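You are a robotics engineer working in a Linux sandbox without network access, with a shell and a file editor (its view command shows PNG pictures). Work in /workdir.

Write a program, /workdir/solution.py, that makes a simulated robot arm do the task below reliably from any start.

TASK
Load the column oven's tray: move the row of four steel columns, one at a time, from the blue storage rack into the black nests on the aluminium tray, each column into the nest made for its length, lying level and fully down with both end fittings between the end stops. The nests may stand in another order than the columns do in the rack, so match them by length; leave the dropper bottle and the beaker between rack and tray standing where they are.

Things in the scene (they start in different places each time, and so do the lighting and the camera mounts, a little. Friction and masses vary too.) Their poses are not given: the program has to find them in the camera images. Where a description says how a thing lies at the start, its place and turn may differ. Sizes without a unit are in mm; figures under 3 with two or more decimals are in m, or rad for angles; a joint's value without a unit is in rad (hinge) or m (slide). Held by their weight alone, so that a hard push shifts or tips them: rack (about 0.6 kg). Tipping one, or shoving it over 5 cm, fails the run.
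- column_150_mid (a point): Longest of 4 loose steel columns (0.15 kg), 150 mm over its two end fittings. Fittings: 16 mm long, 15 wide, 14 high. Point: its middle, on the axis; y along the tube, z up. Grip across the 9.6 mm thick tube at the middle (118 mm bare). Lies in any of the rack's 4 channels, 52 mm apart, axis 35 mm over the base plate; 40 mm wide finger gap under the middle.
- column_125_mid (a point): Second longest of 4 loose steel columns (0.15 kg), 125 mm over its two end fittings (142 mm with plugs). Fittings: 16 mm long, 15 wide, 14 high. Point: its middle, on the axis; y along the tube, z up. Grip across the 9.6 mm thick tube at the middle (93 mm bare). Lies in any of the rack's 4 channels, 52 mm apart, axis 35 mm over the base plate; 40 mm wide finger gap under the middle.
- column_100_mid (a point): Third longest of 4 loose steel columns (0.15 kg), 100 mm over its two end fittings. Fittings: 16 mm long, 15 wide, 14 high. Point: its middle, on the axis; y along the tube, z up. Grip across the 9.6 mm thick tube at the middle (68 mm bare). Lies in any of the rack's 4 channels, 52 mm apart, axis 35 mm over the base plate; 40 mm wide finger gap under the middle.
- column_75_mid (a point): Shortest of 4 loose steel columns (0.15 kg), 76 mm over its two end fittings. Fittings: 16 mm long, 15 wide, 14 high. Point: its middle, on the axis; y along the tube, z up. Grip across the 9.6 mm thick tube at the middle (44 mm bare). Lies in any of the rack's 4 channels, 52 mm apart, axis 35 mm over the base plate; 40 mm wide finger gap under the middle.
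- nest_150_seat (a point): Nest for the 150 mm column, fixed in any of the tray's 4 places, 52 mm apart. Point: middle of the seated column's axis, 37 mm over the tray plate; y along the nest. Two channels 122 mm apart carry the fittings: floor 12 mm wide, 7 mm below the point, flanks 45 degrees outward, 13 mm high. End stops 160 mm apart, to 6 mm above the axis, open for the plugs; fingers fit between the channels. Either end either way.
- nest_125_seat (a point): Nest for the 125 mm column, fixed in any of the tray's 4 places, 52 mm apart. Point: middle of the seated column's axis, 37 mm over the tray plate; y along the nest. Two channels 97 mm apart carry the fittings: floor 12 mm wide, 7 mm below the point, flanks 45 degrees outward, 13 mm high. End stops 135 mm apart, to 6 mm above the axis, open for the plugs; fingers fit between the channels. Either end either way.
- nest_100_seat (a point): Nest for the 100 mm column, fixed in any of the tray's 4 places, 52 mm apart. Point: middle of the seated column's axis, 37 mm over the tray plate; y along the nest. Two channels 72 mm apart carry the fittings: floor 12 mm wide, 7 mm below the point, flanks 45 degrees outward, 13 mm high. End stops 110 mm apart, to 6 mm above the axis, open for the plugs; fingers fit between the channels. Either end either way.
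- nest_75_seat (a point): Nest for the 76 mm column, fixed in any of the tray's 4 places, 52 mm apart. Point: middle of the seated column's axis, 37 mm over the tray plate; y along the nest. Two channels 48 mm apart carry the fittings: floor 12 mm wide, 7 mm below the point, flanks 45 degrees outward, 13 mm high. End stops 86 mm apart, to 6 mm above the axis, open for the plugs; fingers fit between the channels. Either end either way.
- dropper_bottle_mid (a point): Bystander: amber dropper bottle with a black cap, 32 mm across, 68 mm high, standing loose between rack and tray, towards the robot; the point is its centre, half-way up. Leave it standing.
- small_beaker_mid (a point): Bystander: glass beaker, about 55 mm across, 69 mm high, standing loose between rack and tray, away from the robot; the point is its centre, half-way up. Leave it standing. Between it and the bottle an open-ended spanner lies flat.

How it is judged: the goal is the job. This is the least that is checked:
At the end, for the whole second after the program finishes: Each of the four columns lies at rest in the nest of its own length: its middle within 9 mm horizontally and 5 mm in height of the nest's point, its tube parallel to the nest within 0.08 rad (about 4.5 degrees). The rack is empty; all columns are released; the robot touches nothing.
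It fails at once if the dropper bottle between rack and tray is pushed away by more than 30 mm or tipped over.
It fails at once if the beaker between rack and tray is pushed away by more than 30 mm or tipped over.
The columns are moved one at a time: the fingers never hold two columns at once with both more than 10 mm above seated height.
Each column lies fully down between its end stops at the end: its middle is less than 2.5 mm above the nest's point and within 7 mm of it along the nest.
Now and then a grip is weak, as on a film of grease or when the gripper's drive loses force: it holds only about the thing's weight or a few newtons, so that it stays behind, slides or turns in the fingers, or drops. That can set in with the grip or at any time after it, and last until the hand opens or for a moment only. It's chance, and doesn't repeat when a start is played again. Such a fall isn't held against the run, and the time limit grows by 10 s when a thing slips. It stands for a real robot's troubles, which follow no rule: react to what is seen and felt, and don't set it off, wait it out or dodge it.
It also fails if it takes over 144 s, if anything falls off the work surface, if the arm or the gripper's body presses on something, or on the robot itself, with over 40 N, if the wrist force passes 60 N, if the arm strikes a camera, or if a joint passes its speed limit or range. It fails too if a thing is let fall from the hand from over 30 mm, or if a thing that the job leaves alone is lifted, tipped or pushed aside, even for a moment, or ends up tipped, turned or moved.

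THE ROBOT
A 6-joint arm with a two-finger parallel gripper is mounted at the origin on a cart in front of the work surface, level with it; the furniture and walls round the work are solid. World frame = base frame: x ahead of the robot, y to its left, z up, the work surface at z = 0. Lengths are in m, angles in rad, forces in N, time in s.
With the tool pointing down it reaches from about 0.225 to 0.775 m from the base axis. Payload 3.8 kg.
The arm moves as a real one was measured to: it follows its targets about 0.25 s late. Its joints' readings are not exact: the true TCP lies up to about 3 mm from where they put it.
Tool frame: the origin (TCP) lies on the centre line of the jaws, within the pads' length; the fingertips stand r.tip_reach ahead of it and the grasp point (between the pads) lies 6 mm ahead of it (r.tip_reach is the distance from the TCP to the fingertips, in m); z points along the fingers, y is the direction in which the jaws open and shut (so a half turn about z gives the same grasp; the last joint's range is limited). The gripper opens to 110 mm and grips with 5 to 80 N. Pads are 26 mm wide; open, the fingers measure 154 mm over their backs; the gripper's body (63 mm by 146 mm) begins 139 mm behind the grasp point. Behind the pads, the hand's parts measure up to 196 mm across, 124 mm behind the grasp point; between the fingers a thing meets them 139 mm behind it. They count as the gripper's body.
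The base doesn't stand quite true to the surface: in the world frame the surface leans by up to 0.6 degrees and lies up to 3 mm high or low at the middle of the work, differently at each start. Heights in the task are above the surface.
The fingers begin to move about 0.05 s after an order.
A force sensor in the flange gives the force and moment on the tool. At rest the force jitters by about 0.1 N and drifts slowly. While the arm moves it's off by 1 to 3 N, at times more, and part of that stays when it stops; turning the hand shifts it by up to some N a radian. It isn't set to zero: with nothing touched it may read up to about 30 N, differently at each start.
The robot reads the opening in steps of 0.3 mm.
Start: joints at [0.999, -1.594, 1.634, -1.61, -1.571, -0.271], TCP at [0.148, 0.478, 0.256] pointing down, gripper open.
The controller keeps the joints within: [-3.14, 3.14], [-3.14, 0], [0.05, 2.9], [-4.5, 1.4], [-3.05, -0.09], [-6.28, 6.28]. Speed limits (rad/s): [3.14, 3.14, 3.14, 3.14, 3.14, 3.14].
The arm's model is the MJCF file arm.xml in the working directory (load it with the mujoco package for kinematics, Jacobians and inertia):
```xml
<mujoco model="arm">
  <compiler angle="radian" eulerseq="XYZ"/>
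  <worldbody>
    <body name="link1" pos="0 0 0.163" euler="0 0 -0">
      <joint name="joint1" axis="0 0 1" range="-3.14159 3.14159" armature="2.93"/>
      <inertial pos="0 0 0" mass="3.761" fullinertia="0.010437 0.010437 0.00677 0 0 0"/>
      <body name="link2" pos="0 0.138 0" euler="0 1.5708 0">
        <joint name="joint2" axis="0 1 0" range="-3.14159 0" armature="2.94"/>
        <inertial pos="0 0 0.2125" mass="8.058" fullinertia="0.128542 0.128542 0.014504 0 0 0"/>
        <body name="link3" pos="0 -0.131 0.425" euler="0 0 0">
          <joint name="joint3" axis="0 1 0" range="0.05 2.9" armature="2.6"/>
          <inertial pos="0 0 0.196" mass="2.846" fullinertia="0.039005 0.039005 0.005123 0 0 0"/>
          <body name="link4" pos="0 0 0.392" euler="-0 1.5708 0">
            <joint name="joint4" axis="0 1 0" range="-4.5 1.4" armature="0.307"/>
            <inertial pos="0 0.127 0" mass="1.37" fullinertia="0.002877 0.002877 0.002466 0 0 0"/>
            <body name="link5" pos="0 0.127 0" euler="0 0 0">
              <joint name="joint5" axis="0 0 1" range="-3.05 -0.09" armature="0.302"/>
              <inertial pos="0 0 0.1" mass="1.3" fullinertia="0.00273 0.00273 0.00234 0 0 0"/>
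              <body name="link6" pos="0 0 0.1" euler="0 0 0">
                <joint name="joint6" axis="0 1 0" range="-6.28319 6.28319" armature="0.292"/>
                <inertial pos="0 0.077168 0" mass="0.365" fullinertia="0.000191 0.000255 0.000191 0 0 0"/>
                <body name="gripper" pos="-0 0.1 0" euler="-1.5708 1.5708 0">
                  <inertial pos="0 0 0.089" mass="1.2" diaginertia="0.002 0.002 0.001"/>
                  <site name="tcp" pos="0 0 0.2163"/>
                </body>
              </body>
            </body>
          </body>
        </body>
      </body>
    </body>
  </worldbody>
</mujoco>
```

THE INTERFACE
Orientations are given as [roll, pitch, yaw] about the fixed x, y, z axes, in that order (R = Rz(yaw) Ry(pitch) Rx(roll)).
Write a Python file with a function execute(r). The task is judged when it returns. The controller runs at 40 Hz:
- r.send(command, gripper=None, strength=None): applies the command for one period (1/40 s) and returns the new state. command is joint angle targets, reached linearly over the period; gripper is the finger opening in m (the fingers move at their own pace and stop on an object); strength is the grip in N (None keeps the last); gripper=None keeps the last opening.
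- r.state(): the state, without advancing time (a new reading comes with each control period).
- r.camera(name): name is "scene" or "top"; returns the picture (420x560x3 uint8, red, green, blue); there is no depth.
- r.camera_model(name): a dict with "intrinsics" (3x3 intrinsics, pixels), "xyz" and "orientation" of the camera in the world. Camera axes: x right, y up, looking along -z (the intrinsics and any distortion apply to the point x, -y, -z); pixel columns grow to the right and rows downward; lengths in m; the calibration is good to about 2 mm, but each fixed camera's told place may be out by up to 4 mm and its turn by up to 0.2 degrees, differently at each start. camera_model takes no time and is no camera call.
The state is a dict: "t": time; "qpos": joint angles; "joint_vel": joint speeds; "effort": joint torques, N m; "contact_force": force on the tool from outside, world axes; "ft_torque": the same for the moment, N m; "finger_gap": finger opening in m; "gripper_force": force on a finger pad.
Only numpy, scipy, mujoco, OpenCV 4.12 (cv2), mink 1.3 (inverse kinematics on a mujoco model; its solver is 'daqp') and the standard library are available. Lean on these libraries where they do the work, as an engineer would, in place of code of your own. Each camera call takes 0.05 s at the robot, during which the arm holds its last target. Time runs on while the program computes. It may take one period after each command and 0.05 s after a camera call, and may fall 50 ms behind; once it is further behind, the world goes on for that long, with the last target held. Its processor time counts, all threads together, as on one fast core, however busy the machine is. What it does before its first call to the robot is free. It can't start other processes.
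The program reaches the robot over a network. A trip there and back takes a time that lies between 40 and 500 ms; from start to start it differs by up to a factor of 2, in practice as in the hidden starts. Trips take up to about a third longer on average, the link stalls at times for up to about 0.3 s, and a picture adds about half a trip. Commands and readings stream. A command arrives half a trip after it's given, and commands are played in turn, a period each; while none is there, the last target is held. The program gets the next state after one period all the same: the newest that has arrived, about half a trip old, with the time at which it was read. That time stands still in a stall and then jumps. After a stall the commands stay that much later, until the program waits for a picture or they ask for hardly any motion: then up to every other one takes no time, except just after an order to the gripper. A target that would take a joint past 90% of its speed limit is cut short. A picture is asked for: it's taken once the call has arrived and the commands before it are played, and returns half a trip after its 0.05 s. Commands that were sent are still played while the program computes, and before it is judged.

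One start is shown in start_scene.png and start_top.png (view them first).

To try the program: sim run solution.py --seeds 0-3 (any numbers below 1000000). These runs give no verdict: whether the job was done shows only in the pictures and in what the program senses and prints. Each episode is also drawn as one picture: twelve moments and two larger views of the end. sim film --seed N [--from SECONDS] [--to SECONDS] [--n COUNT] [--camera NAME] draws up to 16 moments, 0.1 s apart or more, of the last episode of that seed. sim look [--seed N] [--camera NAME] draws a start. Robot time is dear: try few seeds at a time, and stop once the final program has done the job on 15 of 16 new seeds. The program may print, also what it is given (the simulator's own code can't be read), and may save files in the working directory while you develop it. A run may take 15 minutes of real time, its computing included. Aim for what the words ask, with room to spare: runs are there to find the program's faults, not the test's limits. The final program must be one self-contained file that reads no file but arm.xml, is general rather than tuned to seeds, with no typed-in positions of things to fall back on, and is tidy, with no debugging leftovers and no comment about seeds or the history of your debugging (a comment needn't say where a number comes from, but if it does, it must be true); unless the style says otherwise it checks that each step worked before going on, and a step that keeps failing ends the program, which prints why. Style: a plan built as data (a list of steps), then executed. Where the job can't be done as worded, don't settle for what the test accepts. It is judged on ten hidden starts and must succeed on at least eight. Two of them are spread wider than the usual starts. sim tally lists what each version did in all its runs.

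View /workdir/start_scene.png

View /workdir/start_top.png

```bash
cd /workdir; ls -la; cat arm.xml; sim --help; sim run --help; sim look --help; nproc
```

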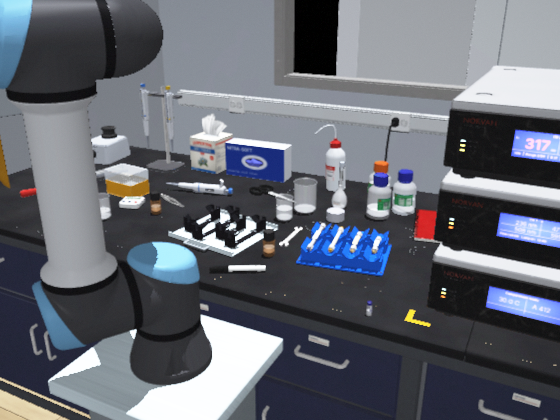

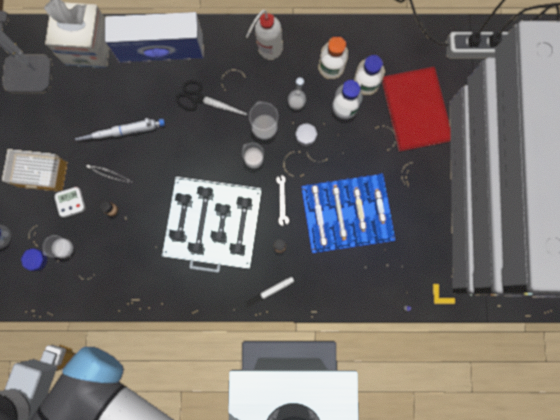

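```text
total 688
drwxr-xr-x  3 agent agent   4096 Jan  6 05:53 .
drwxr-xr-x 23 root  root    4096 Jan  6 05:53 ..
-rw-r--r--  1 agent agent   1907 Jan  1  1970 arm.xml
drwxr-xr-x  2 agent agent   4096 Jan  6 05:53 pics
-rw-r--r--  1 agent agent 330249 Jan  1  1970 start_scene.png
-rw-r--r--  1 agent agent 356183 Jan  1  1970 start_top.png
<mujoco model="arm">
  <compiler angle="radian" eulerseq="XYZ"/>
  <worldbody>
    <body name="link1" pos="0 0 0.163" euler="0 0 -0">
      <joint name="joint1" axis="0 0 1" range="-3.14159 3.14159" armature="2.93"/>
      <inertial pos="0 0 0" mass="3.761" fullinertia="0.010437 0.010437 0.00677 0 0 0"/>
      <body name="link2" pos="0 0.138 0" euler="0 1.5708 0">
        <joint name="joint2" axis="0 1 0" range="-3.14159 0" armature="2.94"/>
        <inertial pos="0 0 0.2125" mass="8.058" fullinertia="0.128542 0.128542 0.014504 0 0 0"/>
        <body name="link3" pos="0 -0.131 0.425" euler="0 0 0">
          <joint name="joint3" axis="0 1 0" range="0.05 2.9" armature="2.6"/>
          <inertial pos="0 0 0.196" mass="2.846" fullinertia="0.039005 0.039005 0.005123 0 0 0"/>
          <body name="link4" pos="0 0 0.392" euler="-0 1.5708 0">
            <joint name="joint4" axis="0 1 0" range="-4.5 1.4" armature="0.307"/>
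            <inertial pos="0 0.127 0" mass="1.37" fullinertia="0.002877 0.002877 0.002466 0 0 0"/>
            <body name="link5" pos="0 0.127 0" euler="0 0 0">
              <joint name="joint5" axis="0 0 1" range="-3.05 -0.09" armature="0.302"/>
              <inertial pos="0 0 0.1" mass="1.3" fullinertia="0.00273 0.00273 0.00234 0 0 0"/>
              <body name="link6" pos="0 0 0.1" euler="0 0 0">
                <joint name="joint6" axis="0 1 0" range="-6.28319 6.28319" armature="0.292"/>
                <inertial pos="0 0.077168 0" mass="0.365" fullinertia="0.000191 0.000255 0.000191 0 0 0"/>
                <body name="gripper" pos="-0 0.1 0" euler="-1.5708 1.5708 0">
                  <inertial pos="0 0 0.089" mass="1.2" diaginertia="0.002 0.002 0.001"/>
                  <site name="tcp" pos="0 0 0.2163"/>
                </body>
              </body>
            </body>
          </body>
        </body>
      </body>
    </body>
  </worldbody>
</mujoco>usage: sim [-h] {run,look,film,tally} ...

positional arguments:
  {run,look,film,tally}

options:
  -h, --help            show this help message and exit
usage: sim run [-h] [--seeds SEEDS] [--film] program

positional arguments:
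  program

options:
  -h, --help     show this help message and exit
  --seeds SEEDS
  --film
usage: sim look [-h] [--seed SEED] [--camera CAMERA]

options:
  -h, --help       show this help message and exit
  --seed SEED
  --camera CAMERA
4
```

```bash
cd /workdir; mkdir -p dev; cat > cap.py <<'E'
import numpy as np, pickle, time, os
def execute(r):
    d={}
    print([a for a in dir(r) if not a.startswith('_')], r.tip_reach)
    print(r.state())
    for n in ('top','scene'):
        d[n+'_m']=r.camera_model(n); print(d[n+'_m'])
        d[n]=[]
        for i in range(3):
            d[n].append(r.camera(n)); print(r.state()['t'])
    k=int(abs(d['top_m']['xyz'][0])*1e7)
    pickle.dump(d,open(f'dev/cap_{k}.pkl','wb')); print('key',k)
E
sim run cap.py --seeds 0-3; sim look --seed 4; ls pics dev; sim tally
```

```text
seed 0: ran (3.25 s)
  peaks (forces smoothed over 0.04 s; joint_speed as a share of its limit): {'wrist_N': 0.03, 'joint_speed': 0.0}
  printed:
    ['MotionError', 'camera', 'camera_model', 'send', 'state', 'tip_reach'] 0.025
    {'t': 0.0, 'qpos': array([ 0.9987  , -1.594296,  1.633812, -1.610304, -1.5708  , -0.271308]), 'joint_vel': array([ 0.00044856, -0.00026789, -0.00066485, -0.00117991, -0.00051124,
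           -0.00031384]), 'effort': array([ 2.72161452e-02, -2.37070928e+01, -2.45451011e+01, -2.84114594e+00,
           -8.81909293e-03,  1.52407446e-02]), 'contact_force': array([ 3.02884464,  5.52767373, -9.24011366]), 'ft_torque': array([ 0.23722804, -0.03002975,  0.06027517]), 'gripper_force': 0.0, 'finger_gap': 0.110476}
    {'intrinsics': array([[542.01580162,   0.        , 278.08212355],
           [  0.        , 542.01580162, 210.93378041],
           [  0.        ,   0.        ,   1.        ]]), 'xyz': array([0.34852961, 0.04420724, 1.37305458]), 'orientation': array([ 0.16441539,  0.00316903, -1.56676446])}
    0.2167
    0.5583
    0.8583
    {'intrinsics': array([[554.62917314,   0.        , 281.89796631],
           [  0.        , 554.62917314, 211.17317691],
           [  0.        ,   0.        ,   1.        ]]), 'xyz': array([-0.6723777 , -0.5740969 ,  0.62120825]), 'orientation': array([ 1.18458841,  0.0339928 , -1.13056534])}
    1.1833
    1.5
    1.8333
    key 3485296
seed 1: ran (2.62 s)
  peaks (forces smoothed over 0.04 s; joint_speed as a share of its limit): {'wrist_N': 0.03, 'joint_speed': 0.0}
  printed:
    ['MotionError', 'camera', 'camera_model', 'send', 'state', 'tip_reach'] 0.025
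    {'t': 0.0, 'qpos': array([ 0.9987  , -1.594296,  1.6338  , -1.610304, -1.5708  , -0.271296]), 'joint_vel': array([-2.61136495e-04,  2.08379244e-05, -4.26689647e-04, -4.80054242e-04,
            1.56131339e-03,  1.23202600e-03]), 'effort': array([-2.06503805e-01, -2.33480680e+01, -2.45585381e+01, -2.86036997e+00,
            2.40106936e-02,  3.53721435e-02]), 'contact_force': array([ 0.74200205, -5.47914357, -2.38833946]), 'ft_torque': array([ 0.00961164, -0.02297428,  0.06289988]), 'gripper_force': 0.0, 'finger_gap': 0.110476}
    {'intrinsics': array([[542.01580162,   0.        , 278.08212355],
           [  0.        , 542.01580162, 210.93378041],
           [  0.        ,   0.        ,   1.        ]]), 'xyz': array([0.36187011, 0.04115302, 1.36887277]), 'orientation': array([ 0.13167561, -0.00604335, -1.58995913])}
    0.1667
    0.35
    0.6083
    {'intrinsics': array([[554.62917314,   0.        , 281.89796631],
           [  0.        , 554.62917314, 211.17317691],
           [  0.        ,   0.        ,   1.        ]]), 'xyz': array([-0.65195076, -0.55248451,  0.63647542]), 'orientation': array([ 1.17614389,  0.0069753 , -1.11931786])}
    0.825
    1.025
    1.25
    key 3618701
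seed 2: ran (2.93 s)
  peaks (forces smoothed over 0.04 s; joint_speed as a share of its limit): {'wrist_N': 0.03, 'joint_speed': 0.0}
  printed:
    ['MotionError', 'camera', 'camera_model', 'send', 'state', 'tip_reach'] 0.025
    {'t': 0.0, 'qpos': array([ 0.998712, -1.594296,  1.6338  , -1.610304, -1.5708  , -0.271296]), 'joint_vel': array([-0.00019424, -0.00034905,  0.00145922, -0.00023248,  0.00131625,
           -0.00114448]), 'effort': array([ 8.46235406e-02, -2.38866947e+01, -2.45381077e+01, -2.83577372e+00,
           -2.82107599e-03, -2.72959299e-02]), 'contact_force': array([-0.22908525, -1.91568885, -7.9853563 ]), 'ft_torque': array([-0.03191146, -0.1137523 ,  0.02885509]), 'gripper_force': 0.0, 'finger_gap': 0.110476}
    {'intrinsics': array([[542.01580162,   0.        , 278.08212355],
           [  0.        , 542.01580162, 210.93378041],
           [  0.        ,   0.        ,   1.        ]]), 'xyz': array([0.33260833, 0.02416726, 1.39298699]), 'orientation': array([ 0.16067851,  0.01390719, -1.59958205])}
    0.2583
    0.5083
    0.7583
    {'intrinsics': array([[554.62917314,   0.        , 281.89796631],
           [  0.        , 554.62917314, 211.17317691],
           [  0.        ,   0.        ,   1.        ]]), 'xyz': array([-0.67761615, -0.57690326,  0.62527882]), 'orientation': array([ 1.18278811,  0.00209995, -1.11896749])}
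    1.05
    1.2833
    1.5667
    key 3326083
seed 3: ran (2.74 s)
  peaks (forces smoothed over 0.04 s; joint_speed as a share of its limit): {'wrist_N': 0.04, 'joint_speed': 0.0}
  printed:
    ['MotionError', 'camera', 'camera_model', 'send', 'state', 'tip_reach'] 0.025
    {'t': 0.0, 'qpos': array([ 0.9987  , -1.594296,  1.6338  , -1.610304, -1.570788, -0.271296]), 'joint_vel': array([-0.0005979 ,  0.00051315,  0.00016801,  0.00084415, -0.00033664,
           -0.00053321]), 'effort': array([ 2.85066697e-01, -2.39837496e+01, -2.45435358e+01, -2.79079881e+00,
            3.89069472e-02, -5.55646759e-03]), 'contact_force': array([2.67277189, 0.13299519, 0.53036339]), 'ft_torque': array([-0.0056715 , -0.03143424,  0.02139155]), 'gripper_force': 0.0, 'finger_gap': 0.110476}
    {'intrinsics': array([[542.01580162,   0.        , 278.08212355],
           [  0.        , 542.01580162, 210.93378041],
           [  0.        ,   0.        ,   1.        ]]), 'xyz': array([0.33677332, 0.02929147, 1.38488595]), 'orientation': array([ 0.156985  ,  0.00865026, -1.58318653])}
    0.1833
    0.3917
    0.6667
    {'intrinsics': array([[554.62917314,   0.        , 281.89796631],
           [  0.        , 554.62917314, 211.17317691],
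           [  0.        ,   0.        ,   1.        ]]), 'xyz': array([-0.67383686, -0.56312478,  0.62014049]), 'orientation': array([ 1.19371105, -0.0263243 , -1.09690764])}
    0.9
    1.1417
    1.375
    key 3367733
4 run
picture: /workdir/pics/look_1.png
dev:
cap_3326083.pkl
cap_3367733.pkl
cap_3485296.pkl
cap_3618701.pkl

pics:
look_1.png
version 1, cap.py: 4 runs, on seeds 0-3; peak wrist force 0 N, highest fall 0 mm, largest shift of a thing to be left alone 0 mm
The program as it stands hasn't run.
```

```bash
cd /workdir; cd dev; mv cap_3485296.pkl s0.pkl; mv cap_3618701.pkl s1.pkl; mv cap_3326083.pkl s2.pkl; mv cap_3367733.pkl s3.pkl; cd ..
cat > dev/v.py <<'E'
import pickle,cv2,numpy as np
T=[];S=[]
for i in range(4):
    d=pickle.load(open(f'dev/s{i}.pkl','rb'))
    a=np.array(d['top'],float); print(a.std(0).mean())
    T.append(cv2.resize(d['top'][0][130:290,140:420,::-1],None,fx=3.4,fy=3.4,interpolation=cv2.INTER_CUBIC))
    S.append(cv2.resize(d['scene'][0][160:300,140:420,::-1],None,fx=3.4,fy=3.4,interpolation=cv2.INTER_CUBIC))
for n,X in(('t',T),('s',S)): cv2.imwrite(f'dev/{n}.png',np.vstack([np.hstack(X[:2]),np.hstack(X[2:])]))
E
python3 dev/v.py; python3 -c "import cv2;print(cv2.imread('pics/look_1.png').shape)"
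```

View /workdir/dev/t.png

View /workdir/dev/s.png

View /workdir/pics/look_1.png

```text
1.2127474350128888
1.1937600377491653
1.2071910671635875
1.1959750751051936
(420, 560, 3)
```

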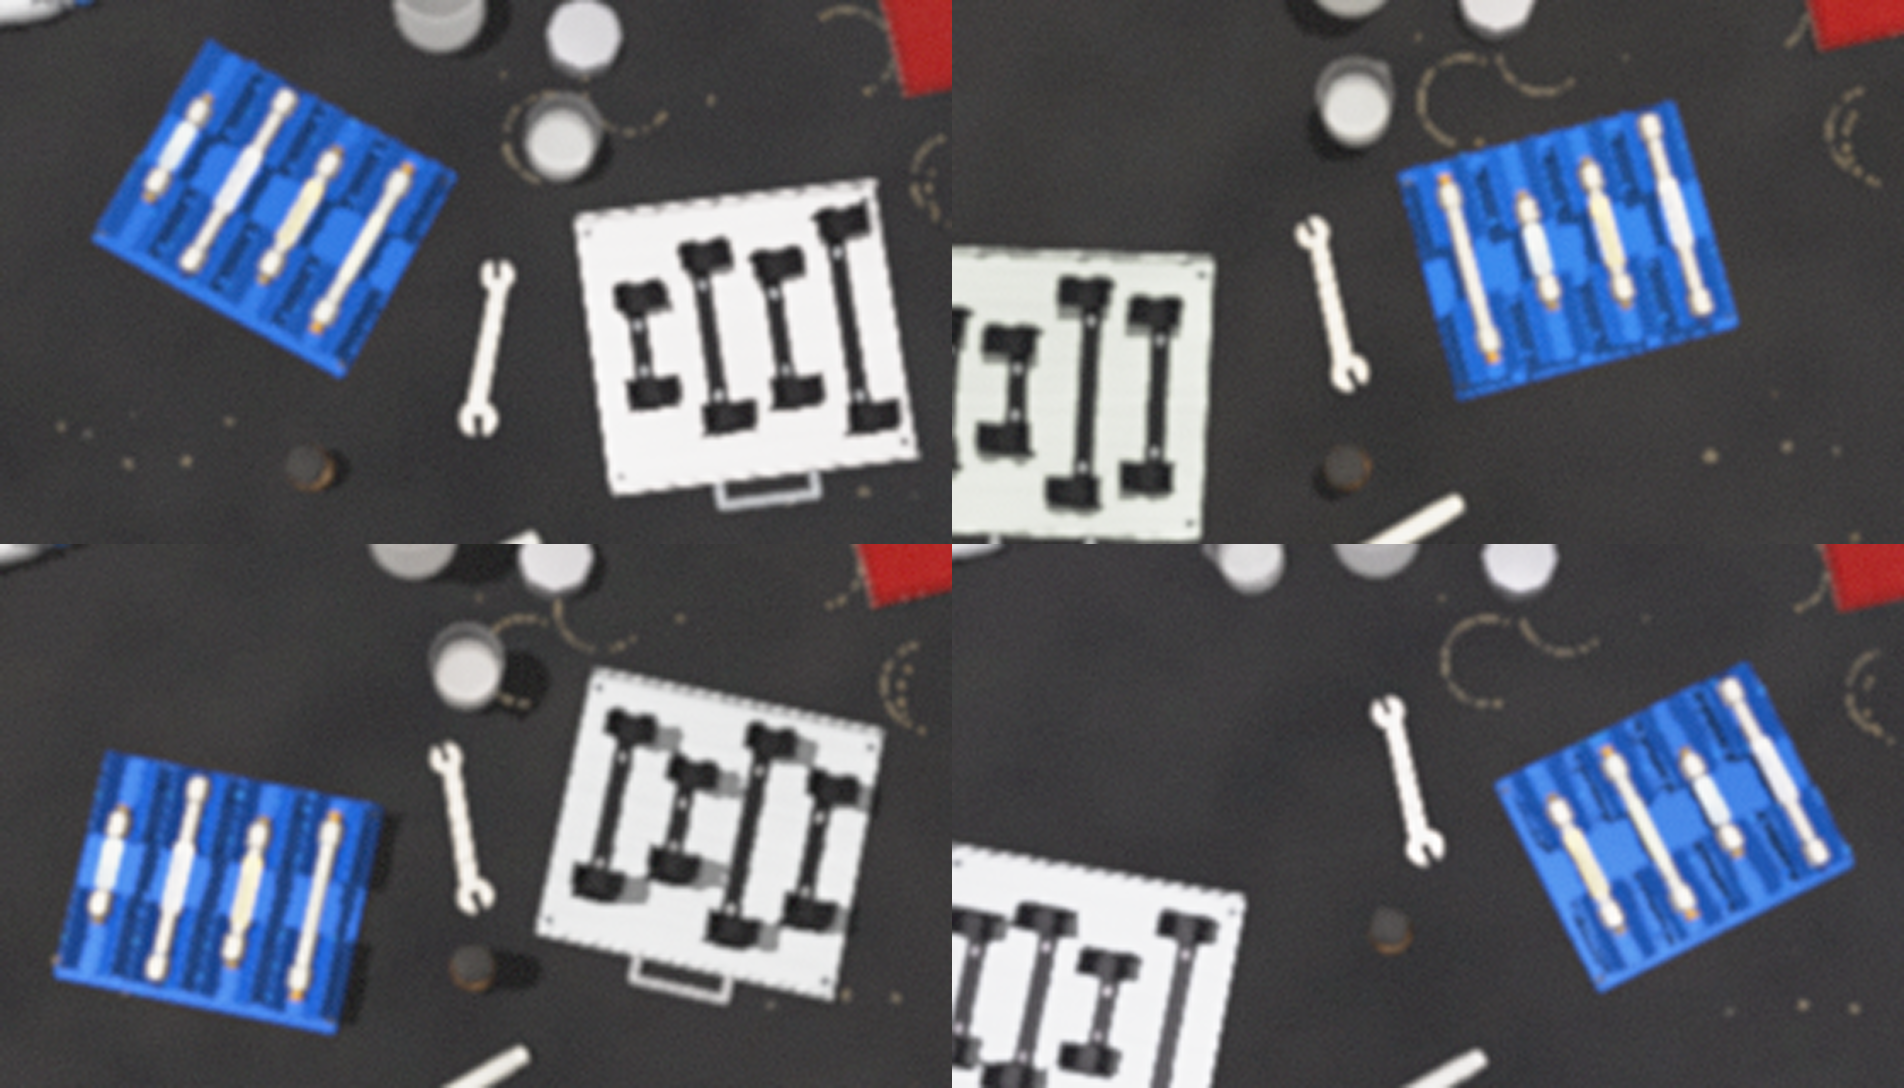

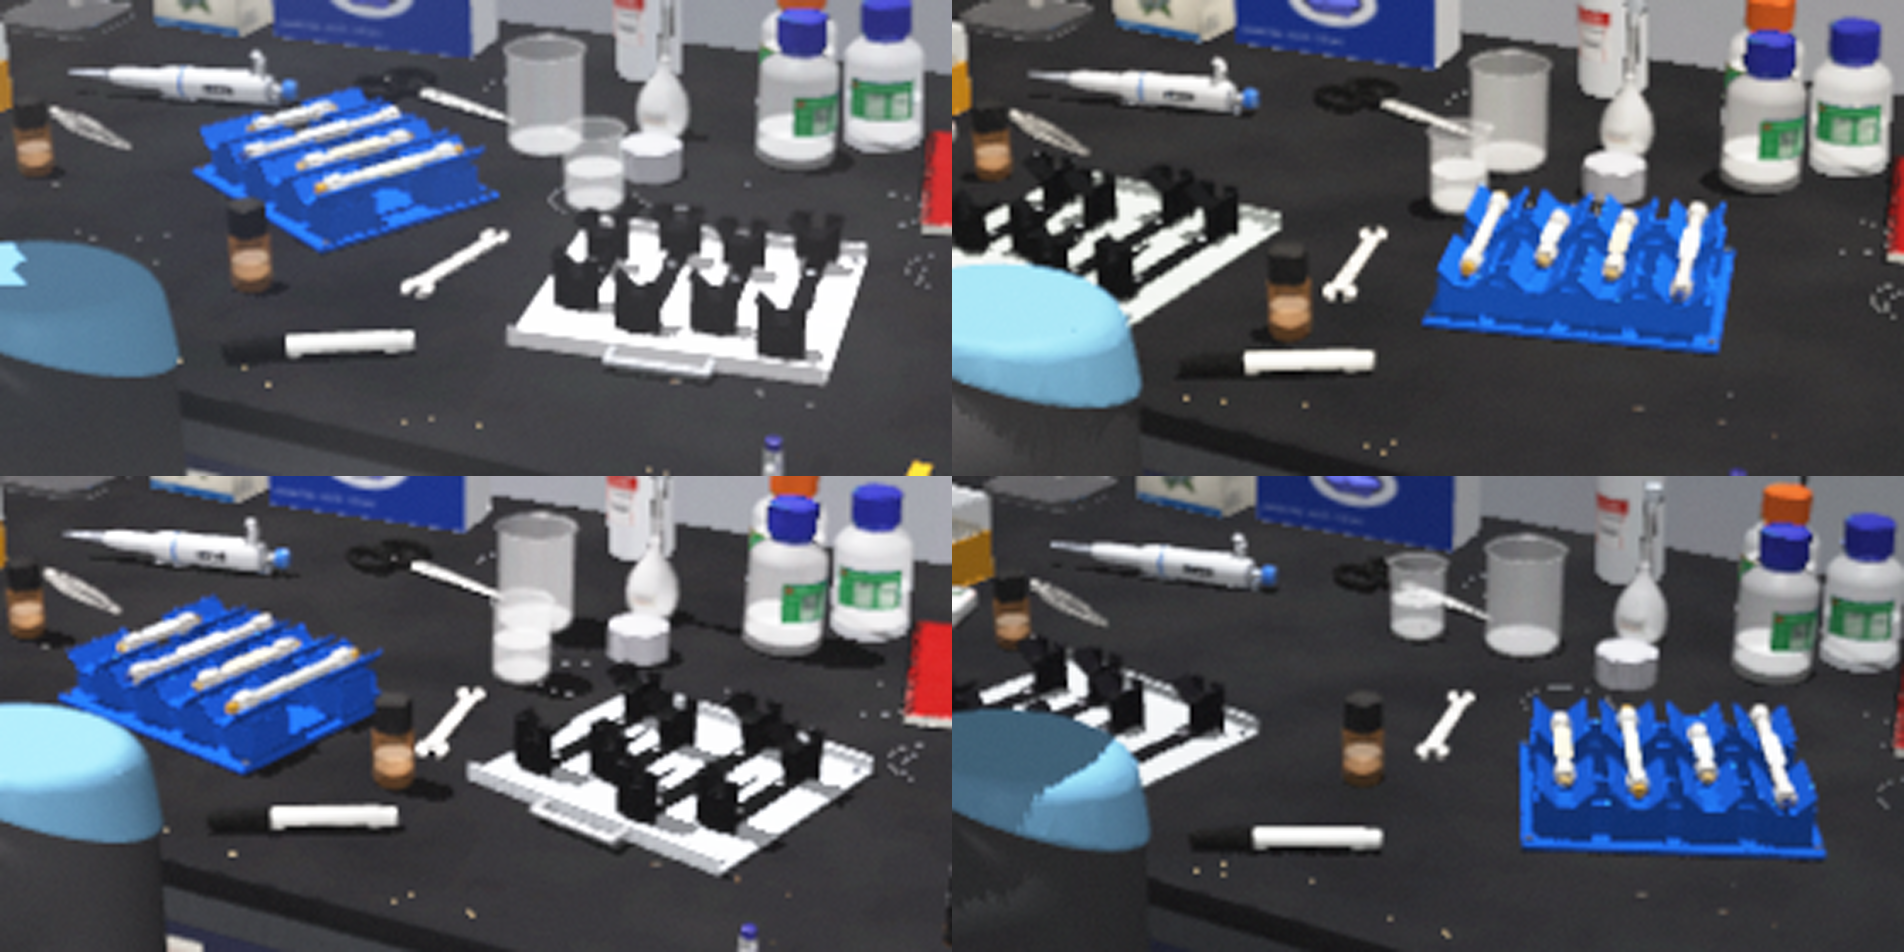

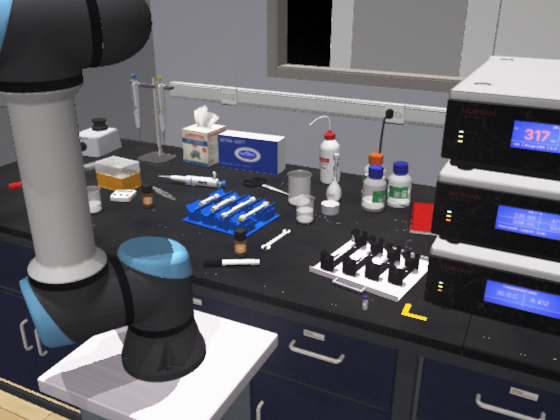

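```bash
cd /workdir; for s in $(seq 4 27); do sim look --seed $s --camera top >/tmp/o; cp $(grep -o '/workdir.*png' /tmp/o) dev/look_$s.png; done; cat /tmp/o
cat > dev/v2.py <<'E'
import pickle,cv2,numpy as np
from scipy.spatial.transform import Rotation as Ro
X=[cv2.imread(f'dev/look_{s}.png')[70:330,90:500] for s in range(4,28)]
cv2.imwrite('dev/t.png',np.vstack([np.hstack(X[i:i+4]) for i in range(0,24,4)]))
def proj(m,P):
    R=Ro.from_euler('xyz',m['orientation']).as_matrix(); c=(P-m['xyz'])@R*[1,-1,-1]; u=c@m['intrinsics'].T; return (u[...,:2]/u[...,2:]).astype('f4')
def rect(m,im,c,yaw,z,h,res):
    a=np.arange(-h,h,res); U,V=np.meshgrid(a,a,indexing='ij')
    P=np.stack([c[0]+U*np.cos(yaw)-V*np.sin(yaw),c[1]+U*np.sin(yaw)+V*np.cos(yaw),U*0+z],-1); p=proj(m,P)
    return cv2.remap(im,p[...,0],p[...,1],cv2.INTER_CUBIC)
O=[[],[]]
for i in range(4):
    d=pickle.load(open(f'dev/s{i}.pkl','rb')); im=np.mean(d['top'],0).astype('f4'); m=d['top_m']
    w=rect(m,im,(.55,0),0,.008,.5,.001)
    for k,mask in enumerate([(w[...,2]-w[...,0]>60)&(w[...,1]-w[...,0]>20),w.min(2)>150]):
        cs,_=cv2.findContours(mask.astype('u1'),cv2.RETR_EXTERNAL,cv2.CHAIN_APPROX_NONE)
        for c in cs:
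            (cy,cx),(a,b),an=cv2.minAreaRect(c)
            if 150<a<260 and 150<b<260 and cx<700 and cx>300:
                yaw=-np.radians((an+45)%90-45); c=(.05+cx/1e3,cy/1e3-.5); print(i,k,c,a,b,yaw)
                O[k].append(rect(m,im,c,yaw,.04,.13,.0004)[::-1,::-1,::-1])
cv2.imwrite('dev/s.png',np.vstack([np.hstack([o[0],o[2],o[3]]) for o in O]))
E
python3 dev/v2.py
```

View /workdir/dev/t.png

View /workdir/dev/s.png

```text
picture: /workdir/pics/look_25.png
0 0 (0.6285272216796876, 0.19843994140625) 221.68930053710938 181.08734130859375 -0.5019769036030818
0 1 (0.5216324462890625, -0.15557598876953127) 233.24008178710938 230.4610595703125 0.12246106851149514
1 0 (0.5616051025390626, -0.07861535644531248) 180.82789611816406 218.9690399169922 0.23893654931498268
1 1 (0.45135382080078124, 0.3043692626953125) 228.09274291992188 231.642822265625 -0.05549850445065074
2 0 (0.5094034118652344, 0.22922766113281245) 220.0974578857422 179.7161865234375 -0.22734379244511094
2 1 (0.5343935852050782, -0.14241638183593752) 227.9185791015625 232.18002319335938 -0.2502789856871438
3 0 (0.5499844360351562, -0.1515198669433594) 179.0521697998047 221.05455017089844 0.44344827943127413
3 1 (0.4079776000976562, 0.30567816162109374) 230.07984924316406 231.10475158691406 -0.18902053817422082
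[ WARN:0@1.903] global loadsave.cpp:1063 imwrite_ Unsupported depth image for selected encoder is fallbacked to CV_8U.
```

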